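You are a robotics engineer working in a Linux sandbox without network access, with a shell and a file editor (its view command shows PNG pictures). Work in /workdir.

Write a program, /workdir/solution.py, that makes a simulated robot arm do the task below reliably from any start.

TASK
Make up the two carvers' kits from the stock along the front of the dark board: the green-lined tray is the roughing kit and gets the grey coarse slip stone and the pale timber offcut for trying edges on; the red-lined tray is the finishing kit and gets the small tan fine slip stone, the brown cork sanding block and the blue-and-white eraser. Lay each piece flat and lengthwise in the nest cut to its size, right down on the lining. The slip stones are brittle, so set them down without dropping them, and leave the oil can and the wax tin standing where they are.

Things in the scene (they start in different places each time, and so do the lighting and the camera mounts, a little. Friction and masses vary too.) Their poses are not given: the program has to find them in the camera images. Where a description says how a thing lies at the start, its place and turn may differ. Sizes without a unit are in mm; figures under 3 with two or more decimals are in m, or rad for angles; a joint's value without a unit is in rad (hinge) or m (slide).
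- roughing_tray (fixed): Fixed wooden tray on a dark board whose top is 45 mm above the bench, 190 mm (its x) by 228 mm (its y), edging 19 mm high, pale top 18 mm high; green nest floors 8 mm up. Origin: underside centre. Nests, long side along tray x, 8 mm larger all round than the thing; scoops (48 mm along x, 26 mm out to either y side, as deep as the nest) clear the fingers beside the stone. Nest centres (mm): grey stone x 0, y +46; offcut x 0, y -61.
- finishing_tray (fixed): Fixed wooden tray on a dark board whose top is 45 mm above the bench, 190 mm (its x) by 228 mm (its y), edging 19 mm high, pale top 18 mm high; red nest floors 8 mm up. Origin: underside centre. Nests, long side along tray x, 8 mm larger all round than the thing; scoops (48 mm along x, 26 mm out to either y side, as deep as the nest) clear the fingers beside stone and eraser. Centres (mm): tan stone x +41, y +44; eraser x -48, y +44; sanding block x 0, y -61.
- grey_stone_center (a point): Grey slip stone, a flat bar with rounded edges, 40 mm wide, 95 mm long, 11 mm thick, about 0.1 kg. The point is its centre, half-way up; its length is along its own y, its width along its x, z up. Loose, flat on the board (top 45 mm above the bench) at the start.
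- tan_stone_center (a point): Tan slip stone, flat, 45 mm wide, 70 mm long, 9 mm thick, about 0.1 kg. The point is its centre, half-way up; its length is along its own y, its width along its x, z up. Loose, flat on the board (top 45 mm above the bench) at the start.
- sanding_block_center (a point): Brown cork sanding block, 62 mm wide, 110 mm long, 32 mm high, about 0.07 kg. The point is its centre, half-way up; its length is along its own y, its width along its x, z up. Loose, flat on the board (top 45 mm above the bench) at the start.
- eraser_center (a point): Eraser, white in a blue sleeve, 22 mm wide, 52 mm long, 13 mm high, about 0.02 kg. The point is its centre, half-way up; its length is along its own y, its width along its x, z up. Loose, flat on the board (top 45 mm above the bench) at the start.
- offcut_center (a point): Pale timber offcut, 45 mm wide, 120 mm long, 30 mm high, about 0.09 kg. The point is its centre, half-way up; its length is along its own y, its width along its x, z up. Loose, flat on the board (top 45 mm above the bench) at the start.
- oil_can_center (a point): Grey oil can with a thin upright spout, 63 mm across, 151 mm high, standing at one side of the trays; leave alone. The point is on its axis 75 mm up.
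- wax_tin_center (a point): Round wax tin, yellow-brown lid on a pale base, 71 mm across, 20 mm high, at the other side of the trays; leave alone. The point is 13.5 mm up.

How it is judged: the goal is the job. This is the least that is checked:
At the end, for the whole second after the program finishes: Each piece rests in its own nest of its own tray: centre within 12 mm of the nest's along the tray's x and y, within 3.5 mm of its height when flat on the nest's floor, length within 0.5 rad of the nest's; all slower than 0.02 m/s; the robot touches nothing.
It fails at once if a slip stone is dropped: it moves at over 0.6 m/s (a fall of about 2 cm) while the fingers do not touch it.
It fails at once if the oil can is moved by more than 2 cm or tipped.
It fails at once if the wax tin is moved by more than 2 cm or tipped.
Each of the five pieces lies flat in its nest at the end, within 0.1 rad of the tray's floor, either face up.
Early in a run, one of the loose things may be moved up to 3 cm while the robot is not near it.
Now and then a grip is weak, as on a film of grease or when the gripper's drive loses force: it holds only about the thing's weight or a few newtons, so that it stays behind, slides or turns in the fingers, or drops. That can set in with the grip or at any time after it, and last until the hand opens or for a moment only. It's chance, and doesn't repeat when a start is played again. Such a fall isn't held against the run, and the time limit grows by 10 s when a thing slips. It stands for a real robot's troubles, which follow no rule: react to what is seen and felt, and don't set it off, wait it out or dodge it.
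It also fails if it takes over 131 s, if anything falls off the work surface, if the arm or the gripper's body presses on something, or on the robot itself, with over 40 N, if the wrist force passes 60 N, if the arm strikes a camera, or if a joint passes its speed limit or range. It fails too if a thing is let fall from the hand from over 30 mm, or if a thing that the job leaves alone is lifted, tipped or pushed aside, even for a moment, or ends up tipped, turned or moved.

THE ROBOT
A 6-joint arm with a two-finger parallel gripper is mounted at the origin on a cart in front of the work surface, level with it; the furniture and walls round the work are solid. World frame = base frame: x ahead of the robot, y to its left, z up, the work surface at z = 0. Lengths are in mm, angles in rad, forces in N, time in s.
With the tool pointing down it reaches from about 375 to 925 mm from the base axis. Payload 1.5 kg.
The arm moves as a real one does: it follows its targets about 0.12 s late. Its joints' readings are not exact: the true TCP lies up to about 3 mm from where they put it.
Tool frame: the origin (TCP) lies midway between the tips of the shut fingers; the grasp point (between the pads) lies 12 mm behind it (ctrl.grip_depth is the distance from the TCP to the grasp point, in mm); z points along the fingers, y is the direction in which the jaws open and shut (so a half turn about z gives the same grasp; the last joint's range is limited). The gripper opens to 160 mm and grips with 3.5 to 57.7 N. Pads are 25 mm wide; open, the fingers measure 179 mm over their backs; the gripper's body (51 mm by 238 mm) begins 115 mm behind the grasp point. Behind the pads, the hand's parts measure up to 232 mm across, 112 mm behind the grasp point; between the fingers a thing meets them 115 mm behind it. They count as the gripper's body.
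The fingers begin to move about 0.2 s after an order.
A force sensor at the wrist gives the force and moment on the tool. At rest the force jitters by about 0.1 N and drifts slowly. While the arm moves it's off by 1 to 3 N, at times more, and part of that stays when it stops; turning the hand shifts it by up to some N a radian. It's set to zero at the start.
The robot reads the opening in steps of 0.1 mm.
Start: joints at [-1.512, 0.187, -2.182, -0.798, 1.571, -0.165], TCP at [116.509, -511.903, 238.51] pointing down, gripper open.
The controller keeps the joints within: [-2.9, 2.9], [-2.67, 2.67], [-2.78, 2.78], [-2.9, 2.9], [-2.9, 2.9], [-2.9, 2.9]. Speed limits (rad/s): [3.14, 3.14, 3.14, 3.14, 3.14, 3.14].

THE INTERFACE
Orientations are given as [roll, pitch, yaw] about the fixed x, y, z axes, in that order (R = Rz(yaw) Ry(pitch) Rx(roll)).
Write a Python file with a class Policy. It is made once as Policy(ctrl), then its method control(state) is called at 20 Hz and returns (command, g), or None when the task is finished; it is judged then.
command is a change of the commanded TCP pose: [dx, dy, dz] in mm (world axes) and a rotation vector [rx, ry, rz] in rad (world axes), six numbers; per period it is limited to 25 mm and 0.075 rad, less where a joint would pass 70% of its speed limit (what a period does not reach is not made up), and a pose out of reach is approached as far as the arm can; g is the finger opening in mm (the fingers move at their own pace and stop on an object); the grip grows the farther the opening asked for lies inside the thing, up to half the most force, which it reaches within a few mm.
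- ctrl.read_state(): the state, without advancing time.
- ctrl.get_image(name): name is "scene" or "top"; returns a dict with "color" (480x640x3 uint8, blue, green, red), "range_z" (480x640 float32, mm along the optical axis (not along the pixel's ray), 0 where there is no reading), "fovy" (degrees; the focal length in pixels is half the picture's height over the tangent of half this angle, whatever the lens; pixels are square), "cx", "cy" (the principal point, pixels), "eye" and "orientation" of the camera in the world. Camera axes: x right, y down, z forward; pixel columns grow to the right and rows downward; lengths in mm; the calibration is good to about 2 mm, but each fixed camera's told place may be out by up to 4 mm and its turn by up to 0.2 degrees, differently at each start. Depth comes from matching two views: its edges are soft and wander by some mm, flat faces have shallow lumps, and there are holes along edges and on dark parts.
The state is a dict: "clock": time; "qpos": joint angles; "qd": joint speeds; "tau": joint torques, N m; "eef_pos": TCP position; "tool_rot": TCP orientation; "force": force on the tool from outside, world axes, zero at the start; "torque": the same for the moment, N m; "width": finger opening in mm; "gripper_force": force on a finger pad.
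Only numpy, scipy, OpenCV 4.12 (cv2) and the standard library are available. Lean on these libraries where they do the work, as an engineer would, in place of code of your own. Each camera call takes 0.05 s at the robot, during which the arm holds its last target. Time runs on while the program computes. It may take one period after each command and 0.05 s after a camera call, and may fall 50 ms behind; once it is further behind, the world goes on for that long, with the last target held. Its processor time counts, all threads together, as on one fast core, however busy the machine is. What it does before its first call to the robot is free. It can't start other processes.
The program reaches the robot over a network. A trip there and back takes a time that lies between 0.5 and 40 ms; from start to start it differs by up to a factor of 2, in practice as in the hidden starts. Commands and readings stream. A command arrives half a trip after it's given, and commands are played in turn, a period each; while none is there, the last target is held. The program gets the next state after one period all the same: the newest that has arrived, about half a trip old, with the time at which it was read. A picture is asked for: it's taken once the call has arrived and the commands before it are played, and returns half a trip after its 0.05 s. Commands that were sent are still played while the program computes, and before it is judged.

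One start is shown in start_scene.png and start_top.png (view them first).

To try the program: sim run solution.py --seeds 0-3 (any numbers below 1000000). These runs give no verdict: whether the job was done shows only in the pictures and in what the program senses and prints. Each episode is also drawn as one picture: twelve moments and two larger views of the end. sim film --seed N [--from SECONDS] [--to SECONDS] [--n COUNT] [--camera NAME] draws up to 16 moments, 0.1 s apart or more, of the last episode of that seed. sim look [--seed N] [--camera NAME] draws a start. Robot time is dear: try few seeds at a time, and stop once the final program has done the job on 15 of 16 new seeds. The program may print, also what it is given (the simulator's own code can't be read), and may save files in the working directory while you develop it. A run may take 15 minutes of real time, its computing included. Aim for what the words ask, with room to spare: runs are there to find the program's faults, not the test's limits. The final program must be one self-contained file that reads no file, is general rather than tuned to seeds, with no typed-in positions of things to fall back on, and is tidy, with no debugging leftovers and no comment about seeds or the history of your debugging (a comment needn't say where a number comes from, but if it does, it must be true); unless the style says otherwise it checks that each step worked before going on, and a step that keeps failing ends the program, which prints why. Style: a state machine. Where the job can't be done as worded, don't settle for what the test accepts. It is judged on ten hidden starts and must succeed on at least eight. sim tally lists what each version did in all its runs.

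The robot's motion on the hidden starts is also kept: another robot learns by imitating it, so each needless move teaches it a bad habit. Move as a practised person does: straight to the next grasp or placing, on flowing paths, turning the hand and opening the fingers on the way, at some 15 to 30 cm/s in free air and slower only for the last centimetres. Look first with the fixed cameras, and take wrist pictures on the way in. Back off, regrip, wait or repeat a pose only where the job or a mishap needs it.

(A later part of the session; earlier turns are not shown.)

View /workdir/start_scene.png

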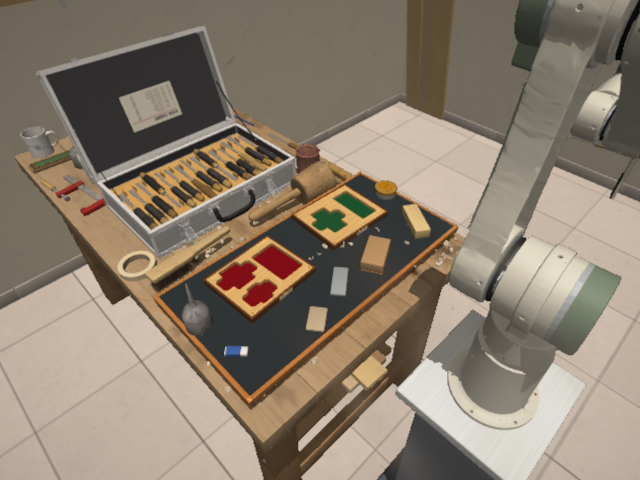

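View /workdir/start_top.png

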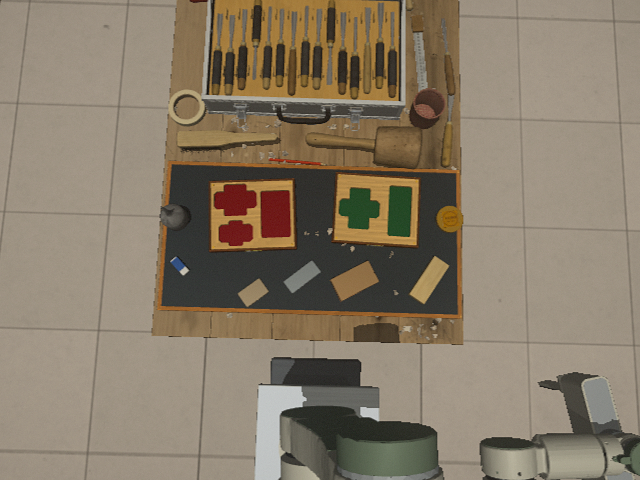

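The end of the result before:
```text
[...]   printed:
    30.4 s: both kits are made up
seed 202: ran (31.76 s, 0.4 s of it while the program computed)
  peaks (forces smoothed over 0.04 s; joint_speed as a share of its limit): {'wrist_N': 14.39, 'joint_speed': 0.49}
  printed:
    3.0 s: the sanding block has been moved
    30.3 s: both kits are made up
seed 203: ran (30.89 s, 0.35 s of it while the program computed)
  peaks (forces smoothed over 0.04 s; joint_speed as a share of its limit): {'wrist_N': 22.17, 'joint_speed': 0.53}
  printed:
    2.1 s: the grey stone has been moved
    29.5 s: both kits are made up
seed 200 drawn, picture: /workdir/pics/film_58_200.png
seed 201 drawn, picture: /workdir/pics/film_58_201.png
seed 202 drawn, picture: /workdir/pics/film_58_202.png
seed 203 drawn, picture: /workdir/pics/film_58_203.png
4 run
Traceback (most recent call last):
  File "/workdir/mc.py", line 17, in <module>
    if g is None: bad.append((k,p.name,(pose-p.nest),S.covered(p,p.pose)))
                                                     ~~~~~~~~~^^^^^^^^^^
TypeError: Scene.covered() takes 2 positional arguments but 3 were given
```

```bash
cd /workdir && cat solution.py; ls pics | tail -12; sim tally
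```

View /workdir/pics/film_58_200.png

```text
"""Make up the two carvers' kits: lay five loose pieces in the nests of two trays.

Lengths are in mm, angles in rad. A pose is [x, y, z, roll, pitch, yaw]. A piece's frame has x
along its length and z up; the hand's has y across the jaws and z back up the fingers.
"""
from dataclasses import dataclass
from itertools import product

import cv2
import numpy as np
from scipy.ndimage import distance_transform_edt
from scipy.optimize import differential_evolution, least_squares, linear_sum_assignment, linprog
from scipy.spatial.transform import Rotation

cv2.setNumThreads(1)

# The scene, from the task's description.
BOARD_Z = 45.0
FLOOR_Z = BOARD_Z + 8
RIM_Z = BOARD_Z + 18
TRAY_SIZE = np.array([190.0, 228.0])
NEST_PLAY = 8.0
SCOOP_LENGTH, SCOOP_REACH = 48.0, 26.0
CAN_RADIUS, CAN_HEIGHT = 31.5, 151.0
TIN_RADIUS, TIN_HEIGHT = 35.5, 20.0
KITS = {  # lining: (piece, its length, width and height, nest centre, has scoops)
    "green": [("grey stone", (95, 40, 11), (0, 46), True),
              ("offcut", (120, 45, 30), (0, -61), False)],
    "red": [("tan stone", (70, 45, 9), (41, 44), True),
            ("eraser", (52, 22, 13), (-48, 44), True),
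            ("sanding block", (110, 62, 32), (0, -61), False)],
}

# The robot, from the task's description.
PERIOD = 0.05
START_TCP = (116.509, -511.903, 238.51)     # the commanded pose at the start, pointing down
PAD_WIDTH, FINGER_THICKNESS = 25.0, 9.5
BODY_SIZE, BODY_HEIGHT = (51.0, 238.0), 123.0

# How the job is done.
TRAVEL_SPEED, RISE_SPEED, DESCENT_SPEED, CREEP_SPEED = 280.0, 220.0, 160.0, 10.0
TURN_SPEED = 1.2
MIN_REACH = 380.0       # the hand keeps this far from the base's axis
HEADROOM = 18.0         # between the hand or its load and whatever it passes over
SQUEEZE = 2.0           # how far inside a piece the fingers are sent while carrying it
TIP_GAP = 1.5           # between the fingertips and whatever is under them
RELEASE_GAP = 5.0       # between each finger and the piece after letting go
TOUCH_FORCE, PRESS_FORCE, BUMP_FORCE = 3.0, 12.0, 14.0
GOOD_FIT = 0.68         # how well a piece must match a picture to count as seen
LEAST_VISIBLE = 0.45    # and how much of its outline must show
MAX_TRIES = 6           # per piece

UP = np.array([0.0, 0.0, 1.0])
CORNERS = np.array([[1, 1], [-1, 1], [-1, -1], [1, -1]]) / 2


class GiveUp(Exception):
    """A step has failed for good; the message says why."""


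# ---------------------------------------------------------------- geometry

def matrix(pose):
    return Rotation.from_euler("xyz", np.asarray(pose)[..., 3:]).as_matrix()


def pose_of(position, rotation):
    return np.r_[position, Rotation.from_matrix(rotation).as_euler("xyz")]


def flat_pose(xy, z, yaw):
    return np.array([xy[0], xy[1], z, 0.0, 0.0, yaw])


def to_world(pose, points):
    """Points (k, 3) given in one pose's frame or in those of n poses: (k, 3) or (n, k, 3)."""
    return points @ np.swapaxes(matrix(pose), -1, -2) + pose[..., None, :3]


def half_turn_near(yaw, other):
    """The yaw, give or take half turns, that is closest to the other."""
    return other + (yaw - other + np.pi / 2) % np.pi - np.pi / 2


def rectangle(size, centre=(0, 0), z=0.0):
    return np.c_[CORNERS * size[:2] + centre, np.full(4, z)]


def grid(xs, ys, z):
    return np.array(list(product(xs, ys, [z])), float)


def underside(size):
    """Points all over a box's bottom face, just inside its edges."""
    return grid(np.linspace(-1, 1, 15) * (size[0] / 2 - 2),
                np.linspace(-1, 1, 9) * (size[1] / 2 - 2), -size[2] / 2)


def outline(size, count):
    """Points along the four sides of a rectangle, clear of its corners, and outward normals."""
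    normals = np.repeat([[1, 0, 0], [0, 1, 0], [-1, 0, 0], [0, -1, 0]], count, axis=0)
    along = np.cross(UP, normals) * np.tile(np.linspace(-0.8, 0.8, count), 4)[:, None]
    return (normals + along) * [size[0] / 2, size[1] / 2, 0], normals


def best_pose(score, guess, reach, rounds=22):
    """The best-scoring pose within reach of the guess; score takes many poses at once."""
    free = np.flatnonzero(reach)

    def poses(steps):
        result = np.tile(guess, (steps.shape[1], 1))
        result[:, free] += steps.T * np.asarray(reach)[free]
        return result

    found = differential_evolution(
        lambda steps: -score(poses(steps)), [(-1, 1)] * len(free), x0=np.zeros(len(free)),
        strategy="randtobest1bin", popsize=18 if len(free) < 4 else 12, maxiter=rounds,
        mutation=(0.4, 0.9), recombination=0.8, tol=0.002,
        vectorized=True, updating="deferred", polish=False, rng=0)
    return poses(found.x[:, None])[0]


def largest_blob(mask):
    count, labels, stats, _ = cv2.connectedComponentsWithStats(mask.astype(np.uint8))
    if count < 2:
        return np.zeros(mask.shape, bool)
    return labels == 1 + np.argmax(stats[1:, cv2.CC_STAT_AREA])


def opened(mask, pixels):
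    kernel = cv2.getStructuringElement(cv2.MORPH_ELLIPSE, (pixels, pixels))
    return cv2.morphologyEx(mask.astype(np.uint8), cv2.MORPH_OPEN, kernel) > 0


def bounding_box(xy):
    """Centre, (length, width) and yaw of the least rectangle round the points."""
    centre, size, degrees = cv2.minAreaRect(xy.astype(np.float32))
    yaw = np.radians(degrees) + (np.pi / 2 if size[1] > size[0] else 0)
    return np.array(centre), np.sort(size)[::-1], half_turn_near(yaw, 0)


# ---------------------------------------------------------------- what is on the board

class Piece:
    def __init__(self, name, size, nest_centre, scoops):
        self.name = name
        self.flat_size = np.array(size, float)
        self.size = self.flat_size      # as it lies: width and height swap when on its side
        self.nest_centre = nest_centre
        self.scoops = scoops
        self.pose = None
        self.nest = None                # its pose when seated
        self.colours = {}               # per camera: the colours of its top face
        self.seated = False             # it was felt or seen to be down in its nest
        self.confirmed = False          # it was seen there
        self.lost = False               # it is not where it was last seen
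        self.placing = None             # how the hand laid it down, until it has been seen there
        self.tries = 0
        self.misses = 0                 # grips in a row that did not close on it

    def cutouts(self):
        """Sizes of the rectangles that make up its nest."""
        nest = self.flat_size[:2] + 2 * NEST_PLAY
        scoop = np.array([SCOOP_LENGTH, nest[1] + 2 * SCOOP_REACH])
        return [nest, scoop] if self.scoops else [nest]

    @property
    def on_side(self):
        return self.size[2] > self.size[1]

    @property
    def on_board(self):
        """It lies flat on the bare board."""
        return abs(self.pose[2] - self.flat_size[2] / 2 - BOARD_Z) < 0.5

    def corners(self, pose):
        half = self.size[2] / 2
        return to_world(pose, np.r_[rectangle(self.size, z=half), rectangle(self.size, z=-half)])

    def overhang(self, pose):
        """How far it reaches beyond its nest's walls in this pose; negative if inside."""
        local = (self.corners(pose) - self.nest[:3]) @ matrix(self.nest)
        return (np.abs(local[:, :2]) - self.cutouts()[0] / 2).max()

    def seen_at(self, pose):
        """Note a pose, taking the end for its front that needs least turning to the nest."""
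        if np.cos(pose[5] - self.nest[5]) < 0:
            pose = np.r_[pose[:3], -pose[3:5], half_turn_near(pose[5], self.nest[5])]
        self.pose, self.lost = pose, False
        self.seated = self.confirmed = bool(
            not self.on_side and self.overhang(pose) < 1.0 and abs(pose[2] - self.nest[2]) < 2.5
            and np.abs(pose[3:5]).max() < 0.05)


class Terrain:
    """A height map of the board and of what stands on it."""
    CELL = 2.0

    def __init__(self, board):
        self.origin = board.min(axis=0) - 150
        self.z = np.zeros(tuple(self.cells(board.max(axis=0) + 150))[::-1], np.float32)
        self.paint(board, BOARD_Z)

    def cells(self, points):
        return np.rint((points[..., :2] - self.origin) / self.CELL).astype(np.int32)

    def paint(self, points, z):
        cv2.fillConvexPoly(self.z, cv2.convexHull(self.cells(points)), float(z))

    def paint_face(self, corners):
        """Raise the map to a flat face, which may slope."""
        cells = self.cells(corners).clip(0, np.array(self.z.shape[::-1]) - 1)
        low, high = cells.min(axis=0), cells.max(axis=0) + 1
        patch = self.z[low[1]:high[1], low[0]:high[0]]
        inside = cv2.fillConvexPoly(np.zeros(patch.shape, np.uint8), cells - low, 1)
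        plane = np.linalg.lstsq(np.c_[cells - low, np.ones(4)], corners[:, 2], rcond=None)[0]
        rows, columns = np.indices(patch.shape)
        patch[:] = np.maximum(patch, inside * (plane[0] * columns + plane[1] * rows + plane[2]))

    def paint_disc(self, centre, radius, z):
        cv2.circle(self.z, self.cells(centre).tolist(), int(radius / self.CELL), float(z), -1)

    def at(self, points):
        cells = self.cells(points)
        return self.z[cells[..., 1].clip(0, self.z.shape[0] - 1),
                      cells[..., 0].clip(0, self.z.shape[1] - 1)]


# ---------------------------------------------------------------- pictures

@dataclass
class Camera:
    """What has been learnt about a fixed camera."""
    name: str
    fix: np.ndarray                     # shift and turn that correct its told pose
    depth_gain: float = 1.0
    window: tuple = (0, 0, 640, 480)    # the part of the picture that shows the board


class View:
    """One picture, cut to the board, with its pixels placed in the world."""

    def __init__(self, camera, image):
        left, top, width, height = camera.window
        cut = np.s_[top:top + height, left:left + width]
        self.name = camera.name
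        self.focal = image["color"].shape[0] / 2 / np.tan(np.radians(image["fovy"]) / 2)
        self.centre = np.array([image["cx"] - left, image["cy"] - top])
        self.eye = image["eye"] + camera.fix[:3]
        self.axes = (Rotation.from_rotvec(camera.fix[3:])
                     * Rotation.from_euler("xyz", image["orientation"])).as_matrix()
        self.colour = image["color"][cut].astype(np.float32)
        self.brightness = cv2.max(cv2.max(self.colour[..., 0], self.colour[..., 1]),
                                  self.colour[..., 2])
        self.tint = tint(cv2.GaussianBlur(self.colour, (3, 3), 0.6))
        columns, rows = np.meshgrid(np.arange(width), np.arange(height))
        self.rays = self.rays_through(np.dstack([columns, rows])).astype(np.float32)
        depth = image["range_z"][cut] * np.float32(camera.depth_gain)
        weight = cv2.blur((depth > 0).astype(np.float32), (3, 3))
        depth = cv2.blur(depth, (3, 3)) / np.maximum(weight, 1e-3)    # a hole lands at the eye
        self.points = self.eye.astype(np.float32) + self.rays * depth[..., None]
        self.height = np.ascontiguousarray(self.points[..., 2])

    def rays_through(self, pixels):
        return (pixels - self.centre) @ (self.axes[:, :2].T / self.focal) + self.axes[:, 2]

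    def on_plane(self, rays, z):
        return self.eye + rays * ((z - self.eye[2]) / rays[..., 2])[..., None]

    def project(self, points):
        local = (points - self.eye) @ self.axes
        return (local[..., :2] * (self.focal / local[..., 2:]) + self.centre).astype(np.float32)

    def sample(self, layers, points):
        """The layers' values where the world points (n, k, 3) appear."""
        return cv2.remap(layers, self.project(points), None, cv2.INTER_LINEAR,
                         borderMode=cv2.BORDER_REPLICATE)


def tint(colour):
    """Blue and red against green, on a log scale: nearly the same in light and in shadow."""
    log = np.log(colour + np.float32(6))
    return log[..., ::2] - log[..., 1:2]


def likeness(view, piece):
    """Per pixel, from 0 to 1: how like the piece's colours it is, be it lit or in shadow."""
    if view.name not in piece.colours:
        return np.ones_like(view.height)
    result = np.zeros_like(view.height)
    for colours in piece.colours.values():      # one camera's may be washed out by the light
        for colour, own in zip(colours, piece.colours[view.name]):
            blue, red = tint(colour)
            off = ((view.tint[..., 0] - blue) ** 2 + (view.tint[..., 1] - red) ** 2) / 0.16 ** 2
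            result = np.maximum(result, (view.brightness > 0.28 * own.max()) / (1 + off * off))
    return result


class BoxMatch:
    """Scores poses of a piece against one view, by its edges, colour and height."""
    STEP = 2.2          # an edge's contrast is taken this far to either side of it
    SIDE = 6            # samples per side
    MIDDLE = (8, 3)     # samples along and across the top face

    def __init__(self, view, piece, guess, slack=0.0):
        self.view = view
        length, width, height = piece.size
        self.thin = height < 25
        rim, normals = outline(piece.size, self.SIDE)
        top = rim + UP * height / 2
        facing = normals @ ((view.eye - guess[:3]) @ matrix(guess)) > 0
        low = top - np.outer(facing, UP) * height       # the foot of each side that shows
        step, inset = normals * self.STEP, normals * (3.2 if self.thin else 9)
        middle = grid(np.linspace(-1, 1, self.MIDDLE[0]) * (length / 2 - 12),
                      np.linspace(-1, 1, self.MIDDLE[1]) * max(width / 2 - 12, 1), height / 2)
        self.model = np.r_[top - step, top + step, low - step, low + step, top - inset, middle]
        self.low_weight = np.where(facing, 0.35, 0.0)
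        self.dimmest = 0.45 * np.max(piece.colours.get(view.name, 200))
        ceiling = piece.corners(guess)[:, 2].max() + 14 + slack
        clear = cv2.erode((view.height < ceiling).astype(np.float32), np.ones((3, 3)))
        self.layers = cv2.merge([*cv2.split(view.colour), clear])
        self.face_layers = cv2.merge([likeness(view, piece), view.height, clear])

    def evidence(self, poses):
        """Per sample: the top and the low edge's contrast, the colour's and the height's match.

        Each comes as (value from 0 to about 1, visibility).
        """
        points = to_world(poses, self.model)
        count = 4 * self.SIDE
        inner, outer, low_inner, low_outer, face = np.split(
            self.view.sample(self.layers, points[:, :5 * count]), 5, axis=1)
        light = 2 * np.maximum(face[..., 1:3].max(axis=-1), self.dimmest)

        def apart(first, second):
            return np.abs(first - second) @ np.float32([1, 1, 1, 0]) / light

        if self.thin:       # its side is too low to be mistaken for its top, which may be two-tone
            face = inner
        top = np.sqrt(np.clip(apart(outer, face) - apart(inner, face), 0, 1.2))
        low = np.sqrt(np.minimum(apart(low_inner, low_outer), 1.2))
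        face = points[:, 4 * count:]
        like, height, clear = np.moveaxis(self.view.sample(self.face_layers, face), -1, 0)
< truncated lines 344-1062 >
... from current()
        except GiveUp as reason:
            self.report(f"giving up: {reason}")

    # ---- states

    def survey(self):
        """Find the trays, the pieces and the things to leave alone."""
        for _ in range(3):
            try:
                self.scene = Scene({name: self.ctrl.get_image(name) for name in ("top", "scene")})
                return self.choose
            except GiveUp as reason:
                trouble = reason
                yield from self.wait(0.3)
        raise trouble

    def choose(self):
        """Take a piece already begun, or else the nearest; hemmed-in ones wait for more room."""
        yield from ()       # a state is a generator even if it takes no time
        if any(piece.lost for piece in self.scene.pieces):
            return self.search
        waiting = [piece for piece in self.scene.pieces if not piece.seated]
        if not waiting:
            return self.inspect
        plans = [(piece, plan_grasp(self.scene, piece)) for piece in waiting]
        plans = [(piece, grasp) for piece, grasp in plans if grasp]
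        if not plans:
            self.piece = waiting[0]
            self.report(f"there is no room for the fingers at the {self.piece.name}")
            self.count_try()
            for piece in waiting:
                piece.lost = True
            return self.search
        self.piece, self.grasp = min(plans, key=lambda plan: (
            np.linalg.norm((plan[1].hand - self.arm.goal)[:2]) + 12 * plan[1].cost
            - 250 * (plan[0].tries > 0)))
        self.count_try()
        return self.reach

    def reach(self):
        """Bring the open fingers down round the piece, checking on the way that nothing moved."""
        arm, grasp, scene = self.arm, self.grasp, self.scene
        feel = grasp.touch and self.piece.on_board and not arm.knows_height
        widths = sorted([min(self.opening, grasp.opening + 40), grasp.opening])
        cross, descent = arm.travel(grasp.hand, scene.obstacles(),
                                    np.r_[finger_tips(*widths), BODY], short=4.0 * feel)
        creep = self.creep_after(descent, 11) if feel else None
        distance = np.linalg.norm(cross.change[:2])
        looked = distance < 60
        while arm.time < arm.end:
            if arm.time >= min(cross.start + 0.2, descent.start):
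                self.opening = grasp.opening
            if not looked and (1 - cross.share(arm.time)) * distance < 35:
                looked = True
                moved = self.follow(self.view("scene"))
                if any(np.linalg.norm((piece.pose - grasp.hand)[:2]) < 130 for piece in moved):
                    arm.halt()
                    return self.choose
            low = feel and arm.time > creep.start
            if self.pushed(TOUCH_FORCE if low else BUMP_FORCE) and arm.time > descent.start:
                return self.fingertips_landed
            yield
        return self.grip

    def fingertips_landed(self):
        """Lift the tips just off what they touched, or back off if they met something too soon."""
        arm = self.arm
        z = self.hand()[2]
        early = z - (self.grasp.hand[2] - TIP_GAP)
        if early > 4.5:
            self.report(f"the fingers met something on the way to the {self.piece.name}")
            arm.halt(z + 8)
            self.piece.lost = True
            yield
            return self.search
        arm.halt(z + TIP_GAP)
        if self.piece.on_board and not arm.knows_height:
            arm.offset[2] -= early
            arm.knows_height = True
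        return self.grip

    def grip(self):
        """Close the fingers and check the width; meanwhile look over the other pieces."""
        arm, piece, grasp = self.arm, self.piece, self.grasp
        self.opening = grasp.width - 6
        widths = [self.state["width"]]
        yield
        yield
        view = self.view("top")
        self.follow(view, but=piece)
        self.verify([view], [other for other in self.scene.pieces
                             if other.seated and not other.confirmed])
        while len(widths) < 30 and (widths[-1] > widths[0] - 1 or widths[-2] - widths[-1] > 0.3):
            yield
            widths.append(self.state["width"])
        hand = self.hand()
        if np.linalg.norm((hand - arm.goal)[:3]) > 6:
            arm.believe(self.state)
        if abs(widths[-1] - grasp.width) > 3.5:
            self.report(f"the fingers closed to {widths[-1]:.1f} mm on the {piece.name}")
            piece.misses += 1
            return self.let_go_and_search
        piece.misses = 0
        self.held_width = widths[-1]
        self.opening = self.held_width - SQUEEZE
        self.in_hand = pose_of((piece.pose - hand)[:3] @ matrix(grasp.hand) * [1, 0, 1],
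                               matrix(grasp.hand).T @ matrix(piece.pose))
        return self.carry

    def carry(self):
        """Carry the piece low to its target and down until it touches."""
        arm, piece = self.arm, self.piece
        length, width, height = piece.size
        load = np.concatenate([grid(np.linspace(-0.5, 0.5, 7) * length,
                                    np.linspace(-0.5, 0.5, 4) * width, z * height)
                               for z in (-0.5, 0.5)])
        shape = np.r_[to_world(self.in_hand, load), BODY,
                      finger_tips(self.held_width, self.held_width)]
        _, descent = arm.travel(self.placing_pose(), self.scene.obstacles(piece), shape, short=3.0)
        creep = self.creep_after(descent, 5.5)
        while arm.time < arm.end + 0.15:
            if self.slipped():
                return self.let_go_and_search
            limit = (TOUCH_FORCE if arm.time > creep.start - 0.15 else
                     2 * TOUCH_FORCE if arm.time > descent.start else BUMP_FORCE)
            if self.pushed(limit):
                break
            yield
        arm.halt(self.hand()[2] + 0.2)
        if np.linalg.norm((self.hand() - self.placing_pose())[:2]) > 7:
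            return self.lift_clear
        return self.press_level if self.above_target() > 2.5 else self.release

    def lift_clear(self):
        """The held piece caught on something short of its target: lift it and go on from there."""
        self.report(f"the {self.piece.name} caught on something")
        self.count_try()
        self.arm.add(Stroke(vertical(20), 0.4, 0.2), self.arm.time)
        yield from self.wait(0.5)
        return self.carry

    def press_level(self):
        """The piece touched too soon, having slid or turned in the fingers: ease it down."""
        arm, early = self.arm, self.above_target()
        self.report(f"the {self.piece.name} touched {early:.0f} mm early")
        arm.add(Stroke(vertical(-early), early / (1.5 * CREEP_SPEED) + 0.1, 0.1), arm.time)
        while arm.time < arm.end + 0.15 and self.force()[2] < PRESS_FORCE:
            if self.slipped():
                return self.let_go_and_search
            yield
        arm.halt(self.hand()[2] + 0.2)
        return self.release

    def release(self):
        """Open the fingers a little and note how the piece was laid."""
        piece, target = self.piece, self.grasp.target
        piece.seated, piece.confirmed = target is piece.nest, False
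        if piece.seated and piece.on_board:
            axes = matrix(target)[:2, :2].T
            picked_along = matrix(piece.pose)[:2, 0]
            effect = axes - [picked_along, [0, 0]]
            spot = (to_world(self.hand(), self.in_hand[None, :3])[0, :2]
                    - axes.T @ effect @ self.arm.offset[:2])
            piece.placing = Placing(spot, axes, effect)
        piece.size, piece.lost = piece.flat_size, not piece.seated
        piece.pose = flat_pose(target, target[2], target[5])
        self.opening = self.held_width + 2 * RELEASE_GAP
        for _ in range(30):
            yield
            if self.state["width"] > self.held_width + 1:
                return self.choose
        raise GiveUp("the fingers do not open")

    def let_go_and_search(self):
        """The piece is not properly in the hand: stop and open the fingers."""
        z = self.hand()[2]
        self.arm.halt(np.clip(self.arm.planned(self.arm.time)[2], z + 4, z + 20))
        self.opening = max(self.state["width"], self.grasp.width) + 2 * RELEASE_GAP
        self.piece.lost = True
        self.piece.pose = np.r_[self.hand()[:2], self.piece.pose[2:]]
        yield from self.wait(0.25)
        return self.search

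    def search(self):
        """Look for lost pieces: first from where the hand is, then with the arm out of the way."""
        scene, here = self.scene, self.arm.goal
        lost = [piece for piece in scene.pieces if piece.lost]
        if all(scene.terrain([], grow=15).at(piece.pose) <= BOARD_Z for piece in lost):
            yield from self.move_to(flat_pose(here, max(here[2], BOARD_Z + 60), here[5]))
            view = self.view("scene")
            if all([scene.search_board(view, piece) for piece in lost]):
                return self.choose
        for lookout, least_fit in zip(self.lookouts(lost[0].pose), (GOOD_FIT, 0.6, 0.5)):
            yield from self.move_to(lookout)
            views = [self.view("top"), self.view("scene")]
            for piece in scene.pieces:
                if piece.lost:
                    scene.search_everywhere(views, piece, least_fit)
            self.follow(views[0])
            self.verify(views, [piece for piece in scene.pieces if piece.seated])
            lost = [piece for piece in scene.pieces if piece.lost]
            if not lost:
                return self.choose
        raise GiveUp(f"the {lost[0].name} is nowhere to be seen")

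    def inspect(self):
        """Draw the hand back from the trays and see that every piece is in its nest."""
        pieces = self.scene.pieces
        for lookout in self.lookouts(self.arm.goal):
            yield from self.move_to(lookout)
            self.verify([self.view("top"), self.view("scene")], pieces)
            if not all(piece.seated for piece in pieces):
                return self.choose
            if all(piece.confirmed for piece in pieces):
                self.report("both kits are made up")
                return None
        unseen = [piece.name for piece in pieces if not piece.confirmed]
        raise GiveUp(f"the {unseen[0]} was laid in its nest but cannot be seen there")

    # ---- helpers

    def report(self, text):
        print(f"{self.state['clock']:.1f} s: {text}")

    def count_try(self):
        self.piece.tries += 1
        if self.piece.tries > MAX_TRIES:
            raise GiveUp(f"the {self.piece.name} is not in its nest after {MAX_TRIES} tries")

    def lookouts(self, place):
        """Poses that leave a place in the top camera's sight: drawn back from it, or well aside."""
        x = MIN_REACH + 30
        side = -1 if place[1] > self.scene.board[:, 1].mean() else 1
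        asides = (0, 250, 420) if place[0] > x + 150 else (240, 340, 440)
        yaw = self.piece.nest[5] if self.piece else 0.0
        return [flat_pose((x, place[1] + side * aside), BOARD_Z + 100, yaw) for aside in asides]

    def wait(self, seconds):
        for _ in range(round(seconds / PERIOD)):
            yield

    def move_to(self, goal):
        shape = np.r_[finger_tips(self.opening, self.opening), BODY]
        self.arm.travel(goal, self.scene.obstacles(), shape, plumb=0)
        while self.arm.time < self.arm.end + 0.1:
            yield

    def creep_after(self, descent, depth):
        """Let a descent run on slowly, to feel for contact."""
        return self.arm.add(Stroke(vertical(-depth), depth / CREEP_SPEED + 0.1, 0.1),
                            descent.end - 0.2)

    def view(self, name):
        return self.scene.view(name, self.ctrl.get_image(name))

    def hand(self):
        return self.arm.measured(self.state)

    def placing_pose(self):
        """The hand's pose that puts the held piece on its target."""
        target = self.grasp.target
        axes = matrix(target) @ matrix(self.in_hand).T
        return pose_of(target[:3] - axes @ self.in_hand[:3], axes)

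    def above_target(self):
        return self.hand()[2] - self.placing_pose()[2]

    def force(self):
        return self.state["force"] - self.free_force

    def pushed(self, limit):
        """Is something pushing on the hand? The sensor's drift is followed while nothing is."""
        force = self.force()
        if np.linalg.norm(force) < limit * 0.7:
            self.free_force += 0.08 * force
        return force[2] > limit or np.linalg.norm(force) > limit + 6

    def slipped(self):
        gone = self.state["width"] < self.held_width - 0.6 * SQUEEZE
        if gone:
            self.report(f"the {self.piece.name} slipped from the fingers")
        return gone

    def verify(self, views, pieces):
        """Check laid pieces; where they came to lie also shows where the hand really is."""
        for piece in pieces:
            before = piece.pose
            self.scene.verify(views, piece)
            if piece.placing and piece.pose is not before:
                self.arm.learn_offset(piece.placing, piece.pose)
                piece.placing = None
            if not piece.seated:
                self.report(f"the {piece.name} is not down in its nest")

    def follow(self, view, but=None):
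        """Check the pieces that wait on the board, and return those that have been moved."""
        moved = [piece for piece in self.scene.pieces if piece is not but and piece.on_board
                 and not piece.lost and self.scene.follow(view, piece)]
        for piece in moved:
            self.report(f"the {piece.name} has been moved")
        return moved
film_58_200.png
film_58_201.png
film_58_202.png
film_58_203.png
version 1, grab.py: 6 runs, on seeds 0-5; peak wrist force 0 N, highest fall 0 mm, largest shift of a thing to be left alone 0 mm
version 2, probe.py: 1 runs, on seeds 0; peak wrist force 40 N, highest fall 0 mm, largest shift of a thing to be left alone 0 mm
version 3, dev.py: 1 runs, on seeds 0; peak wrist force 21 N, highest fall 1 mm, largest shift of a thing to be left alone 0 mm
version 4, dev2.py: 3 runs, on seeds 0-2; peak wrist force 18 N, highest fall 0 mm, largest shift of a thing to be left alone 0 mm
version 5, dev3.py: 3 runs, on seeds 3-5; peak wrist force 31 N, highest fall 21 mm, largest shift of a thing to be left alone 0 mm
version 6, dev4.py: 1 runs, on seeds 6; peak wrist force 16 N, highest fall 0 mm, largest shift of a thing to be left alone 0 mm
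version 7, dev3.py: 7 runs, on seeds 7-13; peak wrist force 23 N, highest fall 30 mm, largest shift of a thing to be left alone 1 mm
version 8, survey.py: 32 runs, on seeds 100-131; peak wrist force 0 N, highest fall 0 mm, largest shift of a thing to be left alone 0 mm
version 9, solution.py as it stands: 4 runs, on seeds 200-203; peak wrist force 23 N, highest fall 0 mm, largest shift of a thing to be left alone 0 mm
```

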